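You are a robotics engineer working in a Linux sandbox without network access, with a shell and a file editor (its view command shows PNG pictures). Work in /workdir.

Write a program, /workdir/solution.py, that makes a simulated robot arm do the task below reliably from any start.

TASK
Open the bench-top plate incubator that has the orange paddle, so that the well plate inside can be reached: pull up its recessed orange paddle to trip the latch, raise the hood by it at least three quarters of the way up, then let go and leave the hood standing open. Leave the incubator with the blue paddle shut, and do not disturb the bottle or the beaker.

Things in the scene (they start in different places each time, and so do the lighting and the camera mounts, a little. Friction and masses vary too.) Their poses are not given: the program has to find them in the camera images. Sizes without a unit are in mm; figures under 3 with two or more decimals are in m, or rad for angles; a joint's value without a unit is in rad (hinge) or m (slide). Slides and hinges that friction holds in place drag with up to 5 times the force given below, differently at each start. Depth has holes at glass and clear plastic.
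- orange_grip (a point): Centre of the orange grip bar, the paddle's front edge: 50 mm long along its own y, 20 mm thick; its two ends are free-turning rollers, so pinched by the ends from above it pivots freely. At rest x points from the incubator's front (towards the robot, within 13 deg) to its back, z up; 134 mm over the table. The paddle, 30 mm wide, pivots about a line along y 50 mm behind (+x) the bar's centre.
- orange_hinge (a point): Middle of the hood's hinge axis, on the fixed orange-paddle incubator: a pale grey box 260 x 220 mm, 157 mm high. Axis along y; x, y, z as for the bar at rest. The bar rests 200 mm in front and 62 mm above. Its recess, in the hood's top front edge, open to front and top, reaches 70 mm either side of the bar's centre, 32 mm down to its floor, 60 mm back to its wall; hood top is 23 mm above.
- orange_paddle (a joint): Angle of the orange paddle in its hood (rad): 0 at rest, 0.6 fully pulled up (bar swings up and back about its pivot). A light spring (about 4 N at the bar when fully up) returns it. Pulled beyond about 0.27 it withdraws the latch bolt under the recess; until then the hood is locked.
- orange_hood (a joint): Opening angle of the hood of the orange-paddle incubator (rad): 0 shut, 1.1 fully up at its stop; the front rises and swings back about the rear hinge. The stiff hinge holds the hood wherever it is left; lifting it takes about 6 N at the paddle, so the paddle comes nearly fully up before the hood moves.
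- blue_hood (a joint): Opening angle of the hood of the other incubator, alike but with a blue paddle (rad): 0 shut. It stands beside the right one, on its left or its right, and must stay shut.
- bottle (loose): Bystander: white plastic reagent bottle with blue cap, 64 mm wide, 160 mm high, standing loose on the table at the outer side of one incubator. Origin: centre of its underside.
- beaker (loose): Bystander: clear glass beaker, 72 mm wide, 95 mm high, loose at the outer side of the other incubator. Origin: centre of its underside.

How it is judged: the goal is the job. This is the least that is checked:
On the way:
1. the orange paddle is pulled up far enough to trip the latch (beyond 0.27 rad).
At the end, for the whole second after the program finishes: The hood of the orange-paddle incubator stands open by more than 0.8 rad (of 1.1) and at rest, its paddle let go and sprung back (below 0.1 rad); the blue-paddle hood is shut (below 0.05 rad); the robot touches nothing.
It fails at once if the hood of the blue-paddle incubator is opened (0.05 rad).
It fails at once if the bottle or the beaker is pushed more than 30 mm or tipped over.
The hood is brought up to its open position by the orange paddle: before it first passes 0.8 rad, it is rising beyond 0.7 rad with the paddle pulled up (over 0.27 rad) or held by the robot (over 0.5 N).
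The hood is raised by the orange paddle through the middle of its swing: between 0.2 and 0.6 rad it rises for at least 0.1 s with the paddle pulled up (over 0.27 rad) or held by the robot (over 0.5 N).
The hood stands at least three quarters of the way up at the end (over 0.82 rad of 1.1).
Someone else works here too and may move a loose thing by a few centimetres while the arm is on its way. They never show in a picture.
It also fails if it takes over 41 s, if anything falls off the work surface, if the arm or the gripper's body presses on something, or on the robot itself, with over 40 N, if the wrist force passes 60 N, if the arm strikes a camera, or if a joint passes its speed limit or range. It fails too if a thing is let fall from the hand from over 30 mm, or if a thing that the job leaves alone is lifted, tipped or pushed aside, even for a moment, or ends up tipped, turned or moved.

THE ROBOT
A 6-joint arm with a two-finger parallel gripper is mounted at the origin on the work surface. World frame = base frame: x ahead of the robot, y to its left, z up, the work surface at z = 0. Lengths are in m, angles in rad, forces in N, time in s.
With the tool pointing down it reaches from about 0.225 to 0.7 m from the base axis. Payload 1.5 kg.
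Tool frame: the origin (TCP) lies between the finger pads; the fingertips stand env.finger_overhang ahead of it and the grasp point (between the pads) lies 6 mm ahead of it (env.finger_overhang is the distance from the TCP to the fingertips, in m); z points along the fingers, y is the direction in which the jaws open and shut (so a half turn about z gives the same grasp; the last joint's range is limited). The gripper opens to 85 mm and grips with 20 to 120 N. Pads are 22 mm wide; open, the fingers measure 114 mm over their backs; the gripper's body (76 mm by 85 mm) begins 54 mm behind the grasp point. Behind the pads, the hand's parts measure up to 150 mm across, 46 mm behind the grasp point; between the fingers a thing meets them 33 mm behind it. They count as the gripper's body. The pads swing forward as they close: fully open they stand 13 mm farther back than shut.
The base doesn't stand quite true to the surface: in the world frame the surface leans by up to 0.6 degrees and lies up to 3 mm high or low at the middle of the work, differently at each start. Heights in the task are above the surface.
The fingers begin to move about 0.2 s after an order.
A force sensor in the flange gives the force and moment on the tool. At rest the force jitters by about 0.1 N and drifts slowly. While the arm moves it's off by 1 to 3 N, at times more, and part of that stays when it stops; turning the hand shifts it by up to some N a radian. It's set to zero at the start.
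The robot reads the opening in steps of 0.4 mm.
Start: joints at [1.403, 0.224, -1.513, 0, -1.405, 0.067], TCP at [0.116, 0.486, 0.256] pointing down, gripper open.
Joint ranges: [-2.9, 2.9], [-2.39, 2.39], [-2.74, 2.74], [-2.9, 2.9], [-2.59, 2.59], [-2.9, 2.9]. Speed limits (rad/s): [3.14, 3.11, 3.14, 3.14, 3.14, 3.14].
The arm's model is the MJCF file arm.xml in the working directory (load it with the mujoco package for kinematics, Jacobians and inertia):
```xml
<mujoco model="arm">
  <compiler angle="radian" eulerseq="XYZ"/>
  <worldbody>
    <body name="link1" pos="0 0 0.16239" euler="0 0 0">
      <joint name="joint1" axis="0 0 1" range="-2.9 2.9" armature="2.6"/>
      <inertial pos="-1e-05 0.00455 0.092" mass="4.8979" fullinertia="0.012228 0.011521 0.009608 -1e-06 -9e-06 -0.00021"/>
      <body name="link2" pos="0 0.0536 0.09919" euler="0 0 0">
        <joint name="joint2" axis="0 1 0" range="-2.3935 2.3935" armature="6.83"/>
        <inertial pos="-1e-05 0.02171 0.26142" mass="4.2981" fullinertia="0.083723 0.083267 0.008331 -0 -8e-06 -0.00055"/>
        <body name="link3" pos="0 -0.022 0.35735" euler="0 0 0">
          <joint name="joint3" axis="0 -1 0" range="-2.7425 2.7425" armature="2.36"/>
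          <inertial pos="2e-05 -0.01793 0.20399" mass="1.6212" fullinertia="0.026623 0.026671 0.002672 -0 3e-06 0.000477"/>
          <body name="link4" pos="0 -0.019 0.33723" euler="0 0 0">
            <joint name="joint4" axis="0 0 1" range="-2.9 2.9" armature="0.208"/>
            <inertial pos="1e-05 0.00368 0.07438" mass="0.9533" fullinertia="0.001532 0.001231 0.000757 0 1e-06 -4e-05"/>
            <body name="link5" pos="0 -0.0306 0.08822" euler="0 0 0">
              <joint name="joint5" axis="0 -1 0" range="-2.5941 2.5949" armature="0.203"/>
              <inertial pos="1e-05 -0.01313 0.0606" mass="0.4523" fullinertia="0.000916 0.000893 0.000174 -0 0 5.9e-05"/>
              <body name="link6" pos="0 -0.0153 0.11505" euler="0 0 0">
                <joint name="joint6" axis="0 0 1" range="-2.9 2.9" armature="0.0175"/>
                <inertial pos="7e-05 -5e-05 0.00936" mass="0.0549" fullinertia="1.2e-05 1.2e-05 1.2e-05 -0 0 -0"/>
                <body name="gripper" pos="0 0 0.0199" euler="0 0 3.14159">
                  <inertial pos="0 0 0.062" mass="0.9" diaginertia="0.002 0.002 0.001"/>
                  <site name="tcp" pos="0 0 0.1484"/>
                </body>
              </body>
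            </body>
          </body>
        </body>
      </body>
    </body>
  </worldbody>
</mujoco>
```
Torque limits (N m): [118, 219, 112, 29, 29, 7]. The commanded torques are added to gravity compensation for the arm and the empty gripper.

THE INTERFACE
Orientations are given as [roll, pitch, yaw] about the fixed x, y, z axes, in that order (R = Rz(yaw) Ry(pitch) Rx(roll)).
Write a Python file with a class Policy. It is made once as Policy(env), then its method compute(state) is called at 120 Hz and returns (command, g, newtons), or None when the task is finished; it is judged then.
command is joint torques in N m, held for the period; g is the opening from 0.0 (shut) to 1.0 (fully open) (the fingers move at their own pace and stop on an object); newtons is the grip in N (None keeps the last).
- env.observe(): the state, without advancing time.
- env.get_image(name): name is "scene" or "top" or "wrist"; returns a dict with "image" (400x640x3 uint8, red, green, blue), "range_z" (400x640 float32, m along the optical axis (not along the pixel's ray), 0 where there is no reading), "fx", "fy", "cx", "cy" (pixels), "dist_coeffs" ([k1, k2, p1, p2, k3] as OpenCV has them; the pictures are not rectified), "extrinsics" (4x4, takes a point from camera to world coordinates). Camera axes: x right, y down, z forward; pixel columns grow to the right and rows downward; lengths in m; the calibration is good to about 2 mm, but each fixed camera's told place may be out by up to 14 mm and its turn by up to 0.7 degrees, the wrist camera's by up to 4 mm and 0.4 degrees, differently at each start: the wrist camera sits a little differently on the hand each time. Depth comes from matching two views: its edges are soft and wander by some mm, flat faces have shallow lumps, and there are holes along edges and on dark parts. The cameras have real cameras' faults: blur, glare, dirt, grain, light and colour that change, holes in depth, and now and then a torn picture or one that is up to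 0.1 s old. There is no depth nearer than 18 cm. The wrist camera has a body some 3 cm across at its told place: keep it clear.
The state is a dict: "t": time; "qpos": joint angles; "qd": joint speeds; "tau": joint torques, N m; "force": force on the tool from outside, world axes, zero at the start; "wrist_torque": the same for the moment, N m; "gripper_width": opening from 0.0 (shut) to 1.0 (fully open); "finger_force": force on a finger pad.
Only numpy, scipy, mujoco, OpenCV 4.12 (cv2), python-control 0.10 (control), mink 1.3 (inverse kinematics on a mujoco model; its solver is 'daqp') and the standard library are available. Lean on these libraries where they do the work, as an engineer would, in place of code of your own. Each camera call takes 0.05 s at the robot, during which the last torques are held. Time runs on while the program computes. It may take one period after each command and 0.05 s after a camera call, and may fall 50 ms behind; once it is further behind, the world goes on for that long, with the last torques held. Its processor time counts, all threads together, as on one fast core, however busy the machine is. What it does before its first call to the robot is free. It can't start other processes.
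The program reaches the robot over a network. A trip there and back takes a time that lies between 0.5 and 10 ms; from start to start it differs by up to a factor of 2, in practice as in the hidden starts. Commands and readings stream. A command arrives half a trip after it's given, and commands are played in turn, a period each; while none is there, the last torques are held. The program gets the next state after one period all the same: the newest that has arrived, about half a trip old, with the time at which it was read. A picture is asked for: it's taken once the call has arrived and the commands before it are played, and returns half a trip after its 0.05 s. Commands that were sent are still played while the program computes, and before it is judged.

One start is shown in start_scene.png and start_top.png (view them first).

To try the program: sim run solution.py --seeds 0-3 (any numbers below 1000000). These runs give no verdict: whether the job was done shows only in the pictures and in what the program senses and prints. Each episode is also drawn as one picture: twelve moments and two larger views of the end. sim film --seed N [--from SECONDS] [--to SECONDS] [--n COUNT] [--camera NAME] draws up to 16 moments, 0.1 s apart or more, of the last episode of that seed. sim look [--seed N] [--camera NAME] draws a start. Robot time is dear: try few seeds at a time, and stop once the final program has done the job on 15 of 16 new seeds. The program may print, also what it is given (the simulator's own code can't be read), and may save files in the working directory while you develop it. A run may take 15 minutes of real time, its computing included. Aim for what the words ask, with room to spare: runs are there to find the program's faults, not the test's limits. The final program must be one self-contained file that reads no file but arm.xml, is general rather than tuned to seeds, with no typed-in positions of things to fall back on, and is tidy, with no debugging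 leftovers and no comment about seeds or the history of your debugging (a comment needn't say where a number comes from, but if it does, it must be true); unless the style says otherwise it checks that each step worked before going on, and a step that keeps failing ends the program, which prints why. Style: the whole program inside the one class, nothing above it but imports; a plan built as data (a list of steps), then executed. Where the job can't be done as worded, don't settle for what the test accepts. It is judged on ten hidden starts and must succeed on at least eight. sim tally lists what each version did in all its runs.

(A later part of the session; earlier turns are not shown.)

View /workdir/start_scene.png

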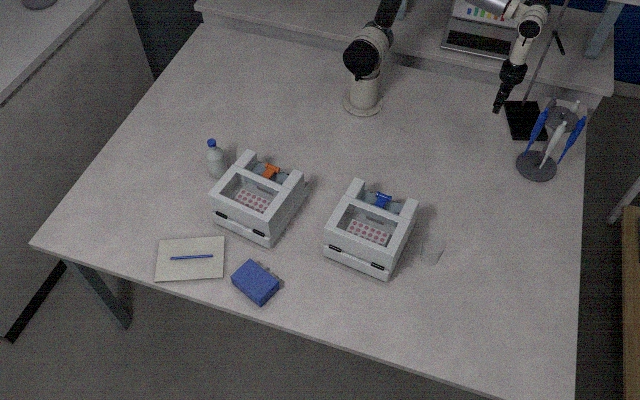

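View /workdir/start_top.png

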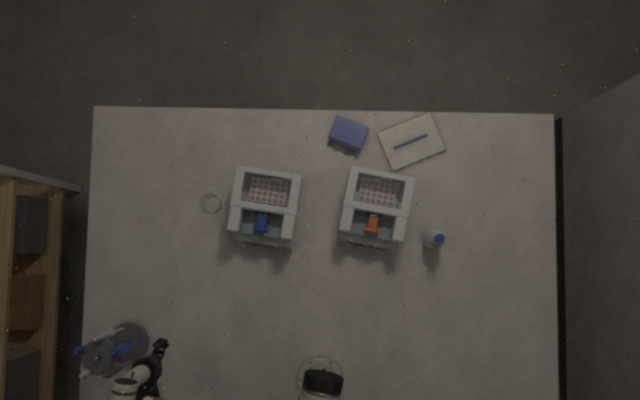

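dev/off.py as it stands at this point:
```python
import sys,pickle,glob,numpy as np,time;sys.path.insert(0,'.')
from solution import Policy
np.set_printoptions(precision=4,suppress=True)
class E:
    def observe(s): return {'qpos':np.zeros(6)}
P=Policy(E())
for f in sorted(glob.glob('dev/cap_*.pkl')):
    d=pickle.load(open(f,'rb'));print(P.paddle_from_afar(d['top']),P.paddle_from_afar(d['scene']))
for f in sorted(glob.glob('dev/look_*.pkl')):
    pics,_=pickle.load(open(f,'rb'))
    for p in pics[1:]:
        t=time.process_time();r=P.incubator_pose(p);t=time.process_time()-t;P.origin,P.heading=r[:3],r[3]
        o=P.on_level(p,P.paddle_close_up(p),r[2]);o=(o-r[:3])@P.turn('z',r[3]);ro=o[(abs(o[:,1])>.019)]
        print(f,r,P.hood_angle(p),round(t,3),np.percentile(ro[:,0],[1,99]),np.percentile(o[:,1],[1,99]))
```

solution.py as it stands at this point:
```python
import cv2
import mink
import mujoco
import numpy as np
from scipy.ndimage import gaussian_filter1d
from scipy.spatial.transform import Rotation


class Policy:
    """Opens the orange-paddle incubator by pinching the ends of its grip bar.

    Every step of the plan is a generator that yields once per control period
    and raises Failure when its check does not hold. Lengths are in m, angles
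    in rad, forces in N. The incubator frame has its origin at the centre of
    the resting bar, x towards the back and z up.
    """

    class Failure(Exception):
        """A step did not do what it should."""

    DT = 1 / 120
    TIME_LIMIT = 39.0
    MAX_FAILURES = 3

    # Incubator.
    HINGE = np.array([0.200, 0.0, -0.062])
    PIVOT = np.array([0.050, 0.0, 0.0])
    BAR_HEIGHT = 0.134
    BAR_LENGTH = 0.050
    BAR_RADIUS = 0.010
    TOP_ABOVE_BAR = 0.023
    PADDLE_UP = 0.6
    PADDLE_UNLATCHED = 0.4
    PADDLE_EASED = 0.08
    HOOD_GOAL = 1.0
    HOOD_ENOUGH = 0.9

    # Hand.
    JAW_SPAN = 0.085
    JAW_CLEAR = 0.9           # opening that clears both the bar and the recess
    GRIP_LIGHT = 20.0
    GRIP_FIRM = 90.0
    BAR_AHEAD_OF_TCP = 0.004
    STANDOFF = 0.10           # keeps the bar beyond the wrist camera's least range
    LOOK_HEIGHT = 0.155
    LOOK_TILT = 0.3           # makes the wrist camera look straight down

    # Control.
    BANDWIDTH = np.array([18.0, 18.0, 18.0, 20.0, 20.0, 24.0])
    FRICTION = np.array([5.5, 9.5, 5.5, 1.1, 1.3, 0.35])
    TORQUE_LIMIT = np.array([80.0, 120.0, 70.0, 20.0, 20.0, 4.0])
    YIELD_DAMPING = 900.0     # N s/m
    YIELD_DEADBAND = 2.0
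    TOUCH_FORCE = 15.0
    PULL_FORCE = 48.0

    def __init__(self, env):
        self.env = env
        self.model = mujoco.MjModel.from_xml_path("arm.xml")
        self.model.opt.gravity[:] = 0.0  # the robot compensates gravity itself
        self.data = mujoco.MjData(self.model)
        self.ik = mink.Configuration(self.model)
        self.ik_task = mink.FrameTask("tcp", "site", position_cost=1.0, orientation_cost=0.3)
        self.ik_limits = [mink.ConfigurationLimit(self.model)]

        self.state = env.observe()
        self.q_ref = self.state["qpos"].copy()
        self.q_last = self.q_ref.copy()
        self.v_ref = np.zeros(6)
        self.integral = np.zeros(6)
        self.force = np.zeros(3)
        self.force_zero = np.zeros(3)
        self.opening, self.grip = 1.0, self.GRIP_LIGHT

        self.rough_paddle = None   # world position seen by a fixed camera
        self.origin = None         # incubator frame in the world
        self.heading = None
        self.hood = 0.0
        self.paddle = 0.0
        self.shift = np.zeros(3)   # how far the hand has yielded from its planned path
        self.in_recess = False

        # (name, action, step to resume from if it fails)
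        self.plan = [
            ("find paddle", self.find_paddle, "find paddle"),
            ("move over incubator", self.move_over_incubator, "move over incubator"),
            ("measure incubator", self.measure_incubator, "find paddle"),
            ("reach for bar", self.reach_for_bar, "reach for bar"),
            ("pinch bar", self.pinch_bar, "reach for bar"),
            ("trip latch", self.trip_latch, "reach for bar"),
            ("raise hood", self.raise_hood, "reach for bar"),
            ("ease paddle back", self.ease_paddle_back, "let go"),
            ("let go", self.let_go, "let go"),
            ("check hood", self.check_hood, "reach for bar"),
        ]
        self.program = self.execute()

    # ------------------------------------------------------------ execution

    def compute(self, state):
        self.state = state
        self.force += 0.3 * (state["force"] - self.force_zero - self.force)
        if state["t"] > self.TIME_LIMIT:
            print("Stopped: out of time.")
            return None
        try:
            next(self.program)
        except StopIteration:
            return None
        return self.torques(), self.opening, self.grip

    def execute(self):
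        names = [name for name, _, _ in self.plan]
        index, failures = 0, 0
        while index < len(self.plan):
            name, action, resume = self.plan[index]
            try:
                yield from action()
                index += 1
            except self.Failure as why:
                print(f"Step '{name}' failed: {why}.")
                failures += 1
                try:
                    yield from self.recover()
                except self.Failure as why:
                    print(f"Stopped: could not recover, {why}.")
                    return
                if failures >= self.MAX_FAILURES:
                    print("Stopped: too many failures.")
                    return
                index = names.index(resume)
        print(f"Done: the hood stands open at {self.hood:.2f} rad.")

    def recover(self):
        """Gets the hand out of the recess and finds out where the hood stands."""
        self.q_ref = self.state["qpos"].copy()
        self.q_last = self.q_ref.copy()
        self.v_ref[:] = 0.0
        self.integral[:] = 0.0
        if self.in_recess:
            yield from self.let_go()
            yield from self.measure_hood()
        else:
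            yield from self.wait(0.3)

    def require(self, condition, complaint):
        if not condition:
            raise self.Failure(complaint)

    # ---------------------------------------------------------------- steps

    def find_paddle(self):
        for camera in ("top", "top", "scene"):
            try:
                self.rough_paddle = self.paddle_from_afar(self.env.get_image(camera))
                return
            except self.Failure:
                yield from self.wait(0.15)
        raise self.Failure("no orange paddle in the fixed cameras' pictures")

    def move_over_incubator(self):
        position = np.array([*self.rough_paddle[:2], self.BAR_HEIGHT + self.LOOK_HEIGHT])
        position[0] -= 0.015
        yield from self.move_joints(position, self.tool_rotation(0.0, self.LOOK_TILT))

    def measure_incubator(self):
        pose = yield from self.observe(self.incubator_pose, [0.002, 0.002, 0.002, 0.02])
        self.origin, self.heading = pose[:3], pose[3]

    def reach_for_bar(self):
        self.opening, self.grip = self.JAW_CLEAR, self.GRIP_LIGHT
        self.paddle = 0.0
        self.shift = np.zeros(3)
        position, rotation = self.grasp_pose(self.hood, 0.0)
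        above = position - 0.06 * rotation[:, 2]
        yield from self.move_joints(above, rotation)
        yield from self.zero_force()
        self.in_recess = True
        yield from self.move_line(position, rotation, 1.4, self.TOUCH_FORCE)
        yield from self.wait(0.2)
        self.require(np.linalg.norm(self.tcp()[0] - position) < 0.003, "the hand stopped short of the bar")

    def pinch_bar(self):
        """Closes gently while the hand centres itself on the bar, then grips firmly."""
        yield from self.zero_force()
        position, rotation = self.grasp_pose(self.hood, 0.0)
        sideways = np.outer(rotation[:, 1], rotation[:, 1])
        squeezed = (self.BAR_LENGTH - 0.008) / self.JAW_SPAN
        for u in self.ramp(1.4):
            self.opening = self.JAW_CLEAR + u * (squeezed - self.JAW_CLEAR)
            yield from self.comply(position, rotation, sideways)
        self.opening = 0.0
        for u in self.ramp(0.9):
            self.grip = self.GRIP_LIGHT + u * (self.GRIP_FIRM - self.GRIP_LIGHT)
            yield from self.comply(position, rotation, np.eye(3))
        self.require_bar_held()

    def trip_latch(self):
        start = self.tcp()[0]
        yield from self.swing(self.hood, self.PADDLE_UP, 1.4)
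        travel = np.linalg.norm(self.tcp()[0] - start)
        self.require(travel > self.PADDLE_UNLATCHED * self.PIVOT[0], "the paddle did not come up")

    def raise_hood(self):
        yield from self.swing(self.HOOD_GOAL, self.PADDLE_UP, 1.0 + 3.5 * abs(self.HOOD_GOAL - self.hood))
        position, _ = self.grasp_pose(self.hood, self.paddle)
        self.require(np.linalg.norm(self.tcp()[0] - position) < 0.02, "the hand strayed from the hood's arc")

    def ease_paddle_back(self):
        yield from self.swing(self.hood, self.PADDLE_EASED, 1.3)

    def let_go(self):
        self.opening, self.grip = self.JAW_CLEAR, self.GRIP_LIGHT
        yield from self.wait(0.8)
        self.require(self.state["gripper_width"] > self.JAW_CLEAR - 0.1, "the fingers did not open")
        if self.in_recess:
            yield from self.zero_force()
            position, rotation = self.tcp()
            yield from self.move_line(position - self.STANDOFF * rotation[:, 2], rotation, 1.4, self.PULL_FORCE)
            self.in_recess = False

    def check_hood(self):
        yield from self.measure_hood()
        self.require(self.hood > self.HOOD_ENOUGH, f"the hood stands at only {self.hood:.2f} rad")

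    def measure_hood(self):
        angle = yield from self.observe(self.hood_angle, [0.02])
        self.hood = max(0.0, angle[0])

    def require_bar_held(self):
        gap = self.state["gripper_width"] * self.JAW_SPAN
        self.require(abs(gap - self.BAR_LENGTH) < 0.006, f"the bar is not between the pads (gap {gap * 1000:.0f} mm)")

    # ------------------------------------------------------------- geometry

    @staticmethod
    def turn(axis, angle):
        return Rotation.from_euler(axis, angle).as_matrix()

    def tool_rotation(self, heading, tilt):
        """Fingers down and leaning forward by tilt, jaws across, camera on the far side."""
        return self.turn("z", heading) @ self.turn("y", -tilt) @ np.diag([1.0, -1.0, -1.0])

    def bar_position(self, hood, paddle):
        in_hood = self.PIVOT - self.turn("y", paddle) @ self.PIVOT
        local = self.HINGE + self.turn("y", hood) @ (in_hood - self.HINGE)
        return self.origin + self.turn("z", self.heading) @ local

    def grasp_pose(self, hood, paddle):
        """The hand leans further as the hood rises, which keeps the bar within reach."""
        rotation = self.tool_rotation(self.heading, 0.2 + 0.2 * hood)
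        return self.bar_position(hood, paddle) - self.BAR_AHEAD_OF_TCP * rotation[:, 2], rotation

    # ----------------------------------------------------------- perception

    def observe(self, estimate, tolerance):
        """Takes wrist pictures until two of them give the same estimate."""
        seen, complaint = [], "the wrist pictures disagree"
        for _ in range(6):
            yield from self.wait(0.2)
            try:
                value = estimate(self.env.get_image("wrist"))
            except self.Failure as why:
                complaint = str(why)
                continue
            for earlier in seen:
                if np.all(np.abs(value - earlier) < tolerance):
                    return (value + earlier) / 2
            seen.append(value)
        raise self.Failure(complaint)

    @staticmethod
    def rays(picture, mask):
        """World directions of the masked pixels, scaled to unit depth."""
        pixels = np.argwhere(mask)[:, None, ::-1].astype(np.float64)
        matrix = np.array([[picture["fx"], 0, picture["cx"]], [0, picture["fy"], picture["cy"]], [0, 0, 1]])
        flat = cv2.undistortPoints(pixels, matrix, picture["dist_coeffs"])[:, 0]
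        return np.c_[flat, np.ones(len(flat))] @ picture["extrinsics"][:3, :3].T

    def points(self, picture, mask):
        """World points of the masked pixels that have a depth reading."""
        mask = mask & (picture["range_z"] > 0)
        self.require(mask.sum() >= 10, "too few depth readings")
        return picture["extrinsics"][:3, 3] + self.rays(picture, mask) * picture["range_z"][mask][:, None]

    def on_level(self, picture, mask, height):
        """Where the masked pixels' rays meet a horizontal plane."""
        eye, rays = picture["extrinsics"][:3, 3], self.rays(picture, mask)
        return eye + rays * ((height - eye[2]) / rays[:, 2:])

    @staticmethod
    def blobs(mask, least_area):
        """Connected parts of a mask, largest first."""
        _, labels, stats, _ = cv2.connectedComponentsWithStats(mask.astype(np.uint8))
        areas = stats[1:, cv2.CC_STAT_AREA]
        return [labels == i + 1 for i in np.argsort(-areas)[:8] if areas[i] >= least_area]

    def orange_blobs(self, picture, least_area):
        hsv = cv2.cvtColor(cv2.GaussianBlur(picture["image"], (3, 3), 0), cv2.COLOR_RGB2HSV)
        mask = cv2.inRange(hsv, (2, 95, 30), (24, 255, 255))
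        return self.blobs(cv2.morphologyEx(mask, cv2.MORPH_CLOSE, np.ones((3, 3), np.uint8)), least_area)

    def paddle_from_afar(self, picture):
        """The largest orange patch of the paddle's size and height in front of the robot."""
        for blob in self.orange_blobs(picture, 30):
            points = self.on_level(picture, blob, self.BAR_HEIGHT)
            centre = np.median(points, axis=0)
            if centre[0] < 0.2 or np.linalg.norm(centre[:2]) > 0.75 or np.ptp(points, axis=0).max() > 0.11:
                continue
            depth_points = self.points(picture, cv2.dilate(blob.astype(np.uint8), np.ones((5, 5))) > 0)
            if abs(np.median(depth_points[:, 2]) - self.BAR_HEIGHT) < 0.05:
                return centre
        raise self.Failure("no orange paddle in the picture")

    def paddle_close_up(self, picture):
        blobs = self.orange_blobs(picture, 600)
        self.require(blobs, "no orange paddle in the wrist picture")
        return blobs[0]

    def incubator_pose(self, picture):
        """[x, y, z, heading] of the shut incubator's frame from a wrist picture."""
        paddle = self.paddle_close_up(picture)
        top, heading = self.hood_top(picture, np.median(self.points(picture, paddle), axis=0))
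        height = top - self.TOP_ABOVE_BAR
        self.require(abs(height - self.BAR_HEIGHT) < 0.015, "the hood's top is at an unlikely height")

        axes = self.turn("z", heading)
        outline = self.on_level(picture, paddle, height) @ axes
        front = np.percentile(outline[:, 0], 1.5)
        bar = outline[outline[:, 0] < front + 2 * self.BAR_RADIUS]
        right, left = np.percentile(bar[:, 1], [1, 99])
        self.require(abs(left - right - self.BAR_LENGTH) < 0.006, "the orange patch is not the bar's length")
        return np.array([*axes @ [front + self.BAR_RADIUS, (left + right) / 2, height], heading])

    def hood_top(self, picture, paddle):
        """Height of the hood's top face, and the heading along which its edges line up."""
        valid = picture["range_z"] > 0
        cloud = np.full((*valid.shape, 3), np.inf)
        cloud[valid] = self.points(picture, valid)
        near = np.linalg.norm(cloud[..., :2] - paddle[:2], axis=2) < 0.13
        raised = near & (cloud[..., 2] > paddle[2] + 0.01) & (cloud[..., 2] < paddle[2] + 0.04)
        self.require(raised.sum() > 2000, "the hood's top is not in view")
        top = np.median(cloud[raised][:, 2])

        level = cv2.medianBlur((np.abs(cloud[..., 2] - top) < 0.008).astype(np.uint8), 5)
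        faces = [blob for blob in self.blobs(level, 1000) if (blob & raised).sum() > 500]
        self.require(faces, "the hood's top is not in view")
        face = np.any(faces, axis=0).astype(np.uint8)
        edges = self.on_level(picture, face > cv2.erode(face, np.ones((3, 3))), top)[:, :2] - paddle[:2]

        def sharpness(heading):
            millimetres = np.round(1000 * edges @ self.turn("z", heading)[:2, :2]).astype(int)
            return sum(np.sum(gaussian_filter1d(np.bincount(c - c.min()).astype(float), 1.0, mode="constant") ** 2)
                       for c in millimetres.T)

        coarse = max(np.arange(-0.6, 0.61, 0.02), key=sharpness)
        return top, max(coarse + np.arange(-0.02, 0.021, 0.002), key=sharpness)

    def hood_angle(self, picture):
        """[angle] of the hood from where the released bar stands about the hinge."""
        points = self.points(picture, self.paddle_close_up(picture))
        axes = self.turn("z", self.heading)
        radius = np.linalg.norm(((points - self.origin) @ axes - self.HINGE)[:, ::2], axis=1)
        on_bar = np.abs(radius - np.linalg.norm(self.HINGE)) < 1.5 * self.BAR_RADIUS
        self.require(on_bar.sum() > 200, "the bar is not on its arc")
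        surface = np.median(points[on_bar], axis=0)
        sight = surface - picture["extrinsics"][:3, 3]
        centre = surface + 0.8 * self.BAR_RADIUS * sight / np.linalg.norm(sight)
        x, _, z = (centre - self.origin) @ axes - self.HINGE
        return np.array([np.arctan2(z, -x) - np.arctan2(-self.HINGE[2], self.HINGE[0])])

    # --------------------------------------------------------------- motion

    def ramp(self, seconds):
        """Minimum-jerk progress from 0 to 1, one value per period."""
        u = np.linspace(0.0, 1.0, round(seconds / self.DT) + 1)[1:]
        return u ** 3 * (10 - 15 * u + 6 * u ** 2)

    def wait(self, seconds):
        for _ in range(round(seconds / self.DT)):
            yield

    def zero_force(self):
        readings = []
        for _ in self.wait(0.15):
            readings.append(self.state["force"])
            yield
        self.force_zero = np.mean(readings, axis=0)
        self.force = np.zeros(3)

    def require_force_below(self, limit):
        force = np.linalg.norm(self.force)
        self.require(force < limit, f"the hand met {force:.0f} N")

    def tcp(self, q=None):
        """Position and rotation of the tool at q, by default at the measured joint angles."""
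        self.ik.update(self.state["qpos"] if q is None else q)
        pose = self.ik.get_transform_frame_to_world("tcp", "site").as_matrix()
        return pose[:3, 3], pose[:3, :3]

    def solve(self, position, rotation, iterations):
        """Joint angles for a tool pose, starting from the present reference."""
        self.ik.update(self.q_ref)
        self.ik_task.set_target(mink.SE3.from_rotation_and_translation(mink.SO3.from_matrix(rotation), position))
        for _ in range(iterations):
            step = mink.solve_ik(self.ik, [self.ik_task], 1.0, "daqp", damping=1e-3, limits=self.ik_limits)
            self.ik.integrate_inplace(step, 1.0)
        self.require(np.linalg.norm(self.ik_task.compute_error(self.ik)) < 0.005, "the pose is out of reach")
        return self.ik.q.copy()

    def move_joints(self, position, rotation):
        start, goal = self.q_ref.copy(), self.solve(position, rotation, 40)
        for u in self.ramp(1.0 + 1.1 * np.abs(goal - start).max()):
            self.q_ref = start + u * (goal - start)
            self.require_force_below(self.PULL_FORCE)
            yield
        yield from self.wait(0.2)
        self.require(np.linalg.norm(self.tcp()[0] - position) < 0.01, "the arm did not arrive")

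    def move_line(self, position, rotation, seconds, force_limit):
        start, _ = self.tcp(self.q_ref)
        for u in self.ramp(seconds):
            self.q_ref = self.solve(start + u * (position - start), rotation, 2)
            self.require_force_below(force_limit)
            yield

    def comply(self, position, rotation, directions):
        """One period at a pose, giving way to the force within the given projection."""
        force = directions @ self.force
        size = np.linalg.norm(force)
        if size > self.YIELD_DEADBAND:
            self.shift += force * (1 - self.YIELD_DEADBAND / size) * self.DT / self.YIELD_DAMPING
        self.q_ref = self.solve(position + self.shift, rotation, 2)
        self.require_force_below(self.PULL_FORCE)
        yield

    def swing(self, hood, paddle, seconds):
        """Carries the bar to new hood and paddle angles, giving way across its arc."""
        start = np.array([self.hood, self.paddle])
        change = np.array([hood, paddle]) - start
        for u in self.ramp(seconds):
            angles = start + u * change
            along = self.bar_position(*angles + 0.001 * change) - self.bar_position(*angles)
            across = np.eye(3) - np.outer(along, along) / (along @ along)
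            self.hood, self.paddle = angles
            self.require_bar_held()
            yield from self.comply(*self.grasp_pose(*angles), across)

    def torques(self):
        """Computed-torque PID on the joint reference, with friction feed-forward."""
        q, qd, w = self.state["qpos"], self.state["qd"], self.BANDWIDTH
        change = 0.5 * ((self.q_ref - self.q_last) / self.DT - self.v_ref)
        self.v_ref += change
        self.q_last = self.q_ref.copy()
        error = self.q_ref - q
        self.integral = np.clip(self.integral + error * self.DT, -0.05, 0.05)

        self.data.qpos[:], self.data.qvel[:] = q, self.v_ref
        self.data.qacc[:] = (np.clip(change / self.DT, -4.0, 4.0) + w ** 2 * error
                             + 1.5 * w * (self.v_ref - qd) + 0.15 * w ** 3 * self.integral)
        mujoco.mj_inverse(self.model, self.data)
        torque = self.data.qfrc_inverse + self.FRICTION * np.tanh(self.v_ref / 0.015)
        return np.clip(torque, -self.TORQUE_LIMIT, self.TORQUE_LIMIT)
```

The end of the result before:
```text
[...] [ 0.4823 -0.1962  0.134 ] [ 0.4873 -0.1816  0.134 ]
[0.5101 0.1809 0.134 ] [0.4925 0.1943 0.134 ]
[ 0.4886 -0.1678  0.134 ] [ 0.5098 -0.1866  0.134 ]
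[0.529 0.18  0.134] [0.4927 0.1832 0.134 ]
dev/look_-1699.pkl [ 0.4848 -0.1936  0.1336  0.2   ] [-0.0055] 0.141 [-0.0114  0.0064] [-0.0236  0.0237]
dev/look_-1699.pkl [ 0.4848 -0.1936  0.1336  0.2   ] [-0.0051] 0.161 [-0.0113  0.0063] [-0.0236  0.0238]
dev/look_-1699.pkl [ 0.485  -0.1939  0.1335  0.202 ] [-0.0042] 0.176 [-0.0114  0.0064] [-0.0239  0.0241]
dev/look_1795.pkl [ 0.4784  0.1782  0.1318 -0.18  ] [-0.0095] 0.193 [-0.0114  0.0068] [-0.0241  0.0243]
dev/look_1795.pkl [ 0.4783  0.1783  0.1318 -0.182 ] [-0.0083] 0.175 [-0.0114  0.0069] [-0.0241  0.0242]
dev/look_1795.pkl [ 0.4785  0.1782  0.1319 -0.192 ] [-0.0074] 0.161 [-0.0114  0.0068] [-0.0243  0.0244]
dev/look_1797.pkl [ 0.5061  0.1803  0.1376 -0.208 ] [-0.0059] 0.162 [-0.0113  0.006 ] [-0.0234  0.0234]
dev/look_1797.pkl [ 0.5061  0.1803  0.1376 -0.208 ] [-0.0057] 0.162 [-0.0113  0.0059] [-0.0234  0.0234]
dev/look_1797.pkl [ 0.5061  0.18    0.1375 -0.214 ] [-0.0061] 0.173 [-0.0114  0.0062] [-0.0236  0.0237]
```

```bash
cd /workdir; python - <<'E'
s=open('solution.py').read()
old=s[s.index("        front = np.percentile(outline"):s.index("    def hood_top")]
new='''        right, left = np.percentile(outline[:, 1], [0.5, 99.5])
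        self.require(abs(left - right - self.BAR_LENGTH) < 0.006, "the orange patch is not the bar's length")
        middle = (left + right) / 2
        rollers = outline[np.abs(outline[:, 1] - middle) > self.PADDLE_WIDTH / 2 + 0.003]
        front, back = np.percentile(rollers[:, 0], [2, 98])
        self.require(abs(back - front - 2 * self.BAR_RADIUS) < 0.006, "the orange patch is not the bar's thickness")
        return np.array([*axes @ [(front + back) / 2, middle, height], heading])

'''
s=s.replace(old,new).replace("    PADDLE_UP =","    PADDLE_WIDTH = 0.030\n    PADDLE_UP =").replace("[5.5, 9.5, 5.5, 1.1, 1.3, 0.35]","[6.0, 10.5, 6.0, 1.15, 1.4, 0.4]")
open('solution.py','w').write(s)
E
python dev/off.py | tail -9
cat > dev/tail.py <<'E'

import pickle
_B=Policy
class Policy(_B):
    def __init__(s,env):
        s.log=[];s.pics=[];s.marks=[]
        class W:
            def observe(_): return env.observe()
            def get_image(_,n):
                p=env.get_image(n);s.pics.append(p);return p
        super().__init__(W())
        def wrap(n,a):
            def f():
                s.marks.append((s.state['t'],n)); yield from a()
            return f
        s.plan=[(n,wrap(n,a),r) for n,a,r in s.plan]
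    def compute(s,st):
        r=super().compute(st)
        if r is None:
            np.set_printoptions(precision=4,suppress=True)
            print(s.origin,s.heading,s.shift)
            pickle.dump((s.pics,np.array(s.log),s.marks),open('dev/run_%d.pkl'%(s.rough_paddle[1]*1e4),'wb'));print('run_%d'%(s.rough_paddle[1]*1e4))
        else:
            s.log.append(np.r_[st['t'],s.q_ref-st['qpos'],s.force,s.shift,s.tcp(s.q_ref)[0]-s.tcp()[0],st['gripper_width']*85,st['finger_force'],s.hood,s.paddle,st['qpos']])
        return r
E
cat > dev/pl.py <<'E'
import sys,pickle,numpy as np,cv2
import matplotlib; matplotlib.use('Agg'); import matplotlib.pyplot as plt
fs=sys.argv[1:]
fig,a=plt.subplots(6,len(fs),figsize=(8*len(fs),12),squeeze=False)
for k,f in enumerate(fs):
    pics,L,marks=pickle.load(open(f,'rb'));t=L[:,0]
    for i,(n,y) in enumerate([('qerr',L[:,1:7]),('F',L[:,7:10]),('shift',L[:,10:13]*1e3),('tcp err',L[:,13:16]*1e3),('gap,ff',L[:,16:18]),('hood,paddle,q3',L[:,[18,19,22]])]):
        a[i,k].plot(t,y);a[i,k].set_ylabel(n);a[i,k].grid()
        for m,_ in marks:a[i,k].axvline(m,c='k',lw=.5)
plt.tight_layout();plt.savefig('dev/w.png')
E
cat solution.py dev/tail.py > dev/dbg.py; sim run dev/dbg.py --seeds 0-1
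```

```text
dev/look_-1699.pkl [ 0.4823 -0.1941  0.1336  0.2   ] [-0.0013] 0.143 [-0.0089  0.009 ] [-0.0236  0.0237]
dev/look_-1699.pkl [ 0.4823 -0.1941  0.1336  0.2   ] [-0.0009] 0.175 [-0.0089  0.0088] [-0.0236  0.0237]
dev/look_-1699.pkl [ 0.4826 -0.1944  0.1335  0.202 ] [-0.0006] 0.177 [-0.009   0.0088] [-0.0239  0.0241]
dev/look_1795.pkl [ 0.4761  0.1786  0.1318 -0.18  ] [-0.0055] 0.209 [-0.0091  0.0091] [-0.0241  0.0242]
dev/look_1795.pkl [ 0.4761  0.1787  0.1318 -0.182 ] [-0.0043] 0.206 [-0.0091  0.0092] [-0.0241  0.0242]
dev/look_1795.pkl [ 0.4763  0.1786  0.1319 -0.192 ] [-0.0036] 0.191 [-0.0091  0.0091] [-0.0243  0.0244]
dev/look_1797.pkl [ 0.5035  0.1808  0.1376 -0.208 ] [-0.0015] 0.207 [-0.0087  0.0087] [-0.0234  0.0234]
dev/look_1797.pkl [ 0.5035  0.1808  0.1376 -0.208 ] [-0.0016] 0.178 [-0.0087  0.0086] [-0.0234  0.0234]
dev/look_1797.pkl [ 0.5035  0.1805  0.1375 -0.214 ] [-0.0016] 0.189 [-0.0087  0.0088] [-0.0235  0.0237]
seed 0: ran (19.82 s)
  peaks (forces smoothed over 0.04 s; joint_speed as a share of its limit): {'wrist_N': 15.82, 'joint_speed': 0.28}
  printed:
    Done: the hood stands open at 1.01 rad.
    [0.5034 0.1807 0.1376] -0.20799999999999963 [ 0.0035 -0.0002  0.0019]
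    run_1799
seed 1: ran (20.74 s)
  peaks (forces smoothed over 0.04 s; joint_speed as a share of its limit): {'wrist_N': 17.21, 'joint_speed': 0.36}
  printed:
    Done: the hood stands open at 1.01 rad.
    [ 0.4824 -0.1941  0.1336] 0.19900000000000073 [ 0.0045 -0.0037  0.0014]
    run_-1678
seed 0 drawn, picture: /workdir/pics/film_9_0.png
seed 1 drawn, picture: /workdir/pics/film_9_1.png
2 run
```

```bash
cd /workdir; python dev/pl.py dev/run_1799.pkl dev/run_-1678.pkl
```

View /workdir/dev/w.png

View /workdir/pics/film_9_0.png

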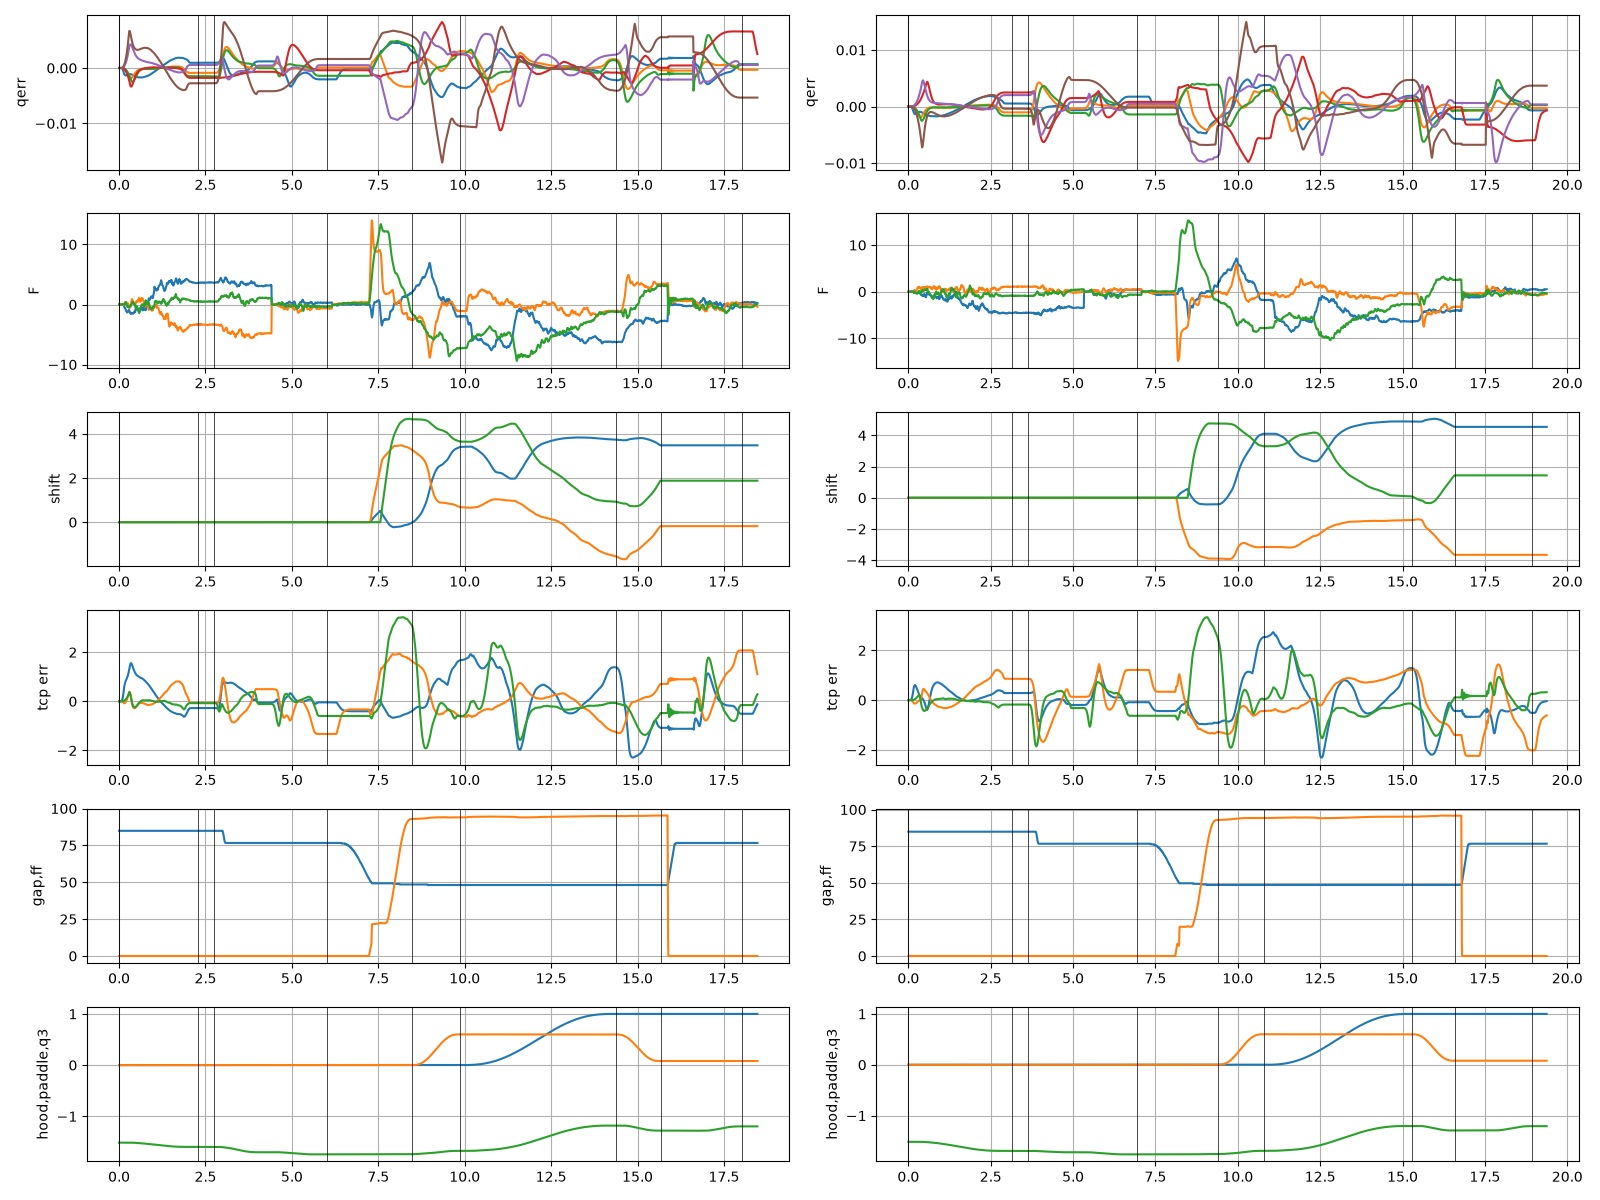

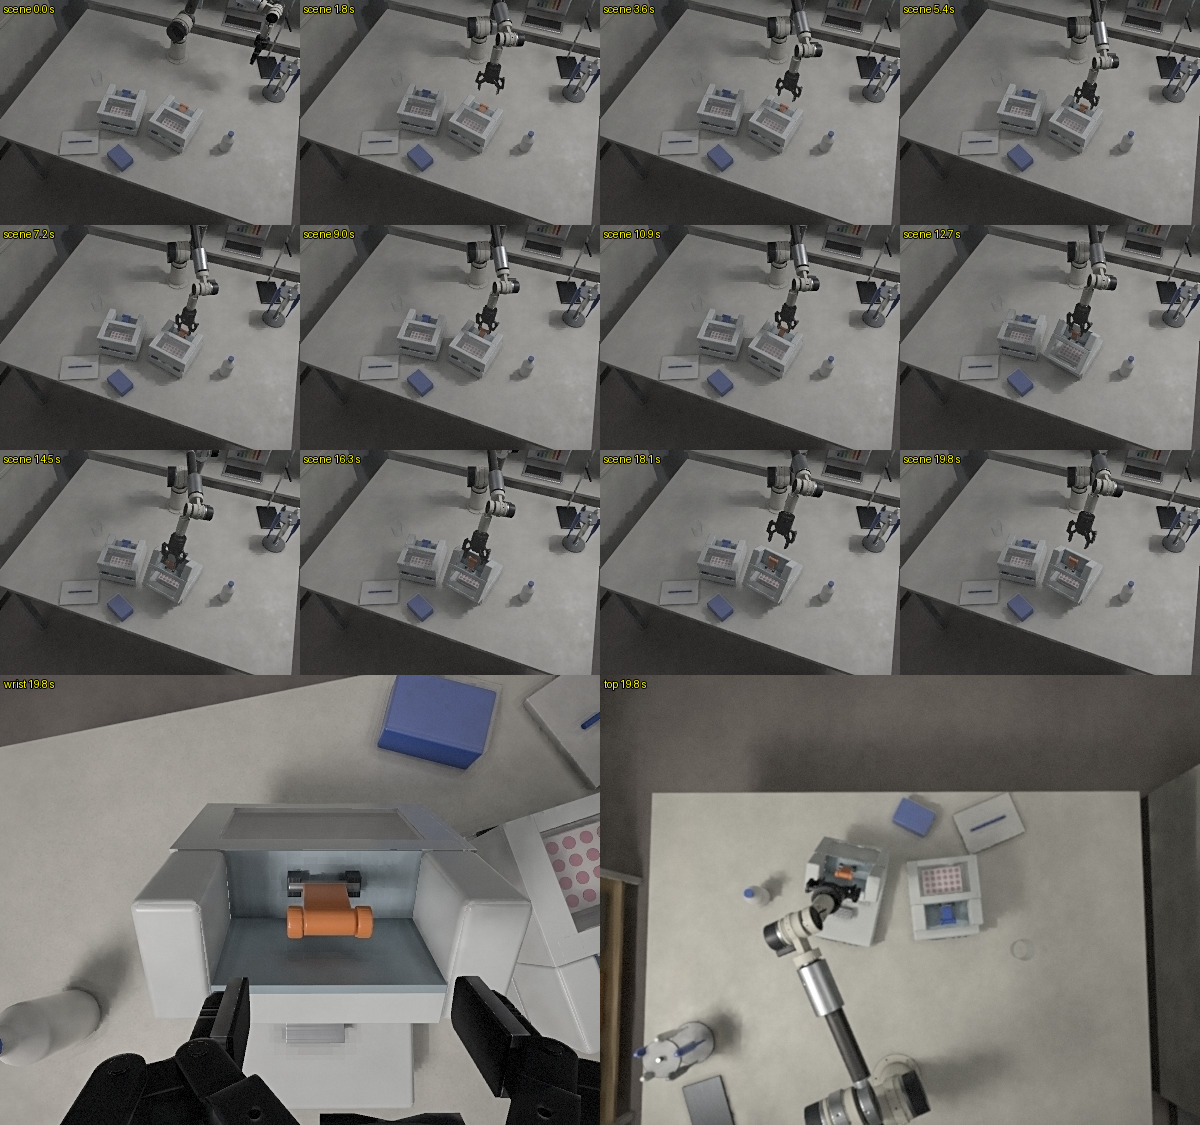

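```bash
cd /workdir; python - <<'E'
s=open('solution.py').read()
s=s.replace("""            self.require_force_below(self.PULL_FORCE)
            yield
        yield from self.wait(0.2)""","""            self.require_force_below(self.BUMP_FORCE)
            yield
        yield from self.wait(0.2)""").replace("rotation, 1.4, self.PULL_FORCE)","rotation, 1.4, self.BUMP_FORCE)").replace("    PULL_FORCE =","    BUMP_FORCE = 25.0\n    PULL_FORCE =")
open('solution.py','w').write(s)
E
cat solution.py dev/tail.py > dev/dbg.py
cat dev/dbg.py - > dev/slip.py <<'E'
_C=Policy
class Policy(_C):
    slipped=False
    def compute(s,st):
        if not s.slipped and s.hood>.45: s.slipped=True; s.opening=.8
        return super().compute(st)
E
sim run dev/slip.py --seeds 2; sim run dev/dbg.py --seeds 3-8
```

```text
seed 2: ran (30.12 s)
  peaks (forces smoothed over 0.04 s; joint_speed as a share of its limit): {'wrist_N': 18.53, 'joint_speed': 0.27}
  printed:
    Step 'raise hood' failed: the bar is not between the pads (gap 57 mm).
    Done: the hood stands open at 1.00 rad.
    [0.4762 0.1787 0.1318] -0.1819999999999996 [0.0008 0.0015 0.0015]
    run_1809
seed 2 drawn, picture: /workdir/pics/film_10_2.png
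1 run
seed 3: ran (20.64 s)
  peaks (forces smoothed over 0.04 s; joint_speed as a share of its limit): {'wrist_N': 9.79, 'joint_speed': 0.36}
  printed:
    Done: the hood stands open at 0.99 rad.
    [ 0.465  -0.1817  0.1313] 0.03400000000000058 [-0.0014 -0.0012  0.0026]
    run_-1961
seed 4: ran (19.73 s)
  peaks (forces smoothed over 0.04 s; joint_speed as a share of its limit): {'wrist_N': 9.74, 'joint_speed': 0.27}
  printed:
    Done: the hood stands open at 1.01 rad.
    [0.529  0.1922 0.1332] -0.1819999999999996 [0.0022 0.0007 0.0006]
    run_1921
seed 5: ran (20.58 s)
  peaks (forces smoothed over 0.04 s; joint_speed as a share of its limit): {'wrist_N': 10.4, 'joint_speed': 0.36}
  printed:
    Done: the hood stands open at 1.00 rad.
    [ 0.467  -0.1746  0.1307] -0.08999999999999955 [-0.     -0.0027  0.0016]
    run_-1725
seed 6: ran (19.68 s)
  peaks (forces smoothed over 0.04 s; joint_speed as a share of its limit): {'wrist_N': 14.29, 'joint_speed': 0.28}
  printed:
    Done: the hood stands open at 1.05 rad.
    [0.4968 0.1707 0.1397] -0.05399999999999952 [ 0.0035  0.0017 -0.0015]
    run_1626
seed 7: ran (20.55 s)
  peaks (forces smoothed over 0.04 s; joint_speed as a share of its limit): {'wrist_N': 9.98, 'joint_speed': 0.35}
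  printed:
    Done: the hood stands open at 1.01 rad.
    [ 0.4801 -0.1462  0.1345] -0.11699999999999958 [-0.0005 -0.0039  0.0013]
    run_-1521
seed 8: ran (19.67 s)
  peaks (forces smoothed over 0.04 s; joint_speed as a share of its limit): {'wrist_N': 9.41, 'joint_speed': 0.27}
  printed:
    Done: the hood stands open at 1.01 rad.
    [0.4821 0.1892 0.1336] 0.12300000000000064 [0.0009 0.0013 0.0001]
    run_1841
seed 3 drawn, picture: /workdir/pics/film_16_3.png
seed 4 drawn, picture: /workdir/pics/film_16_4.png
seed 5 drawn, picture: /workdir/pics/film_16_5.png
seed 6 drawn, picture: /workdir/pics/film_16_6.png
seed 7 drawn, picture: /workdir/pics/film_16_7.png
seed 8 drawn, picture: /workdir/pics/film_16_8.png
6 run
```

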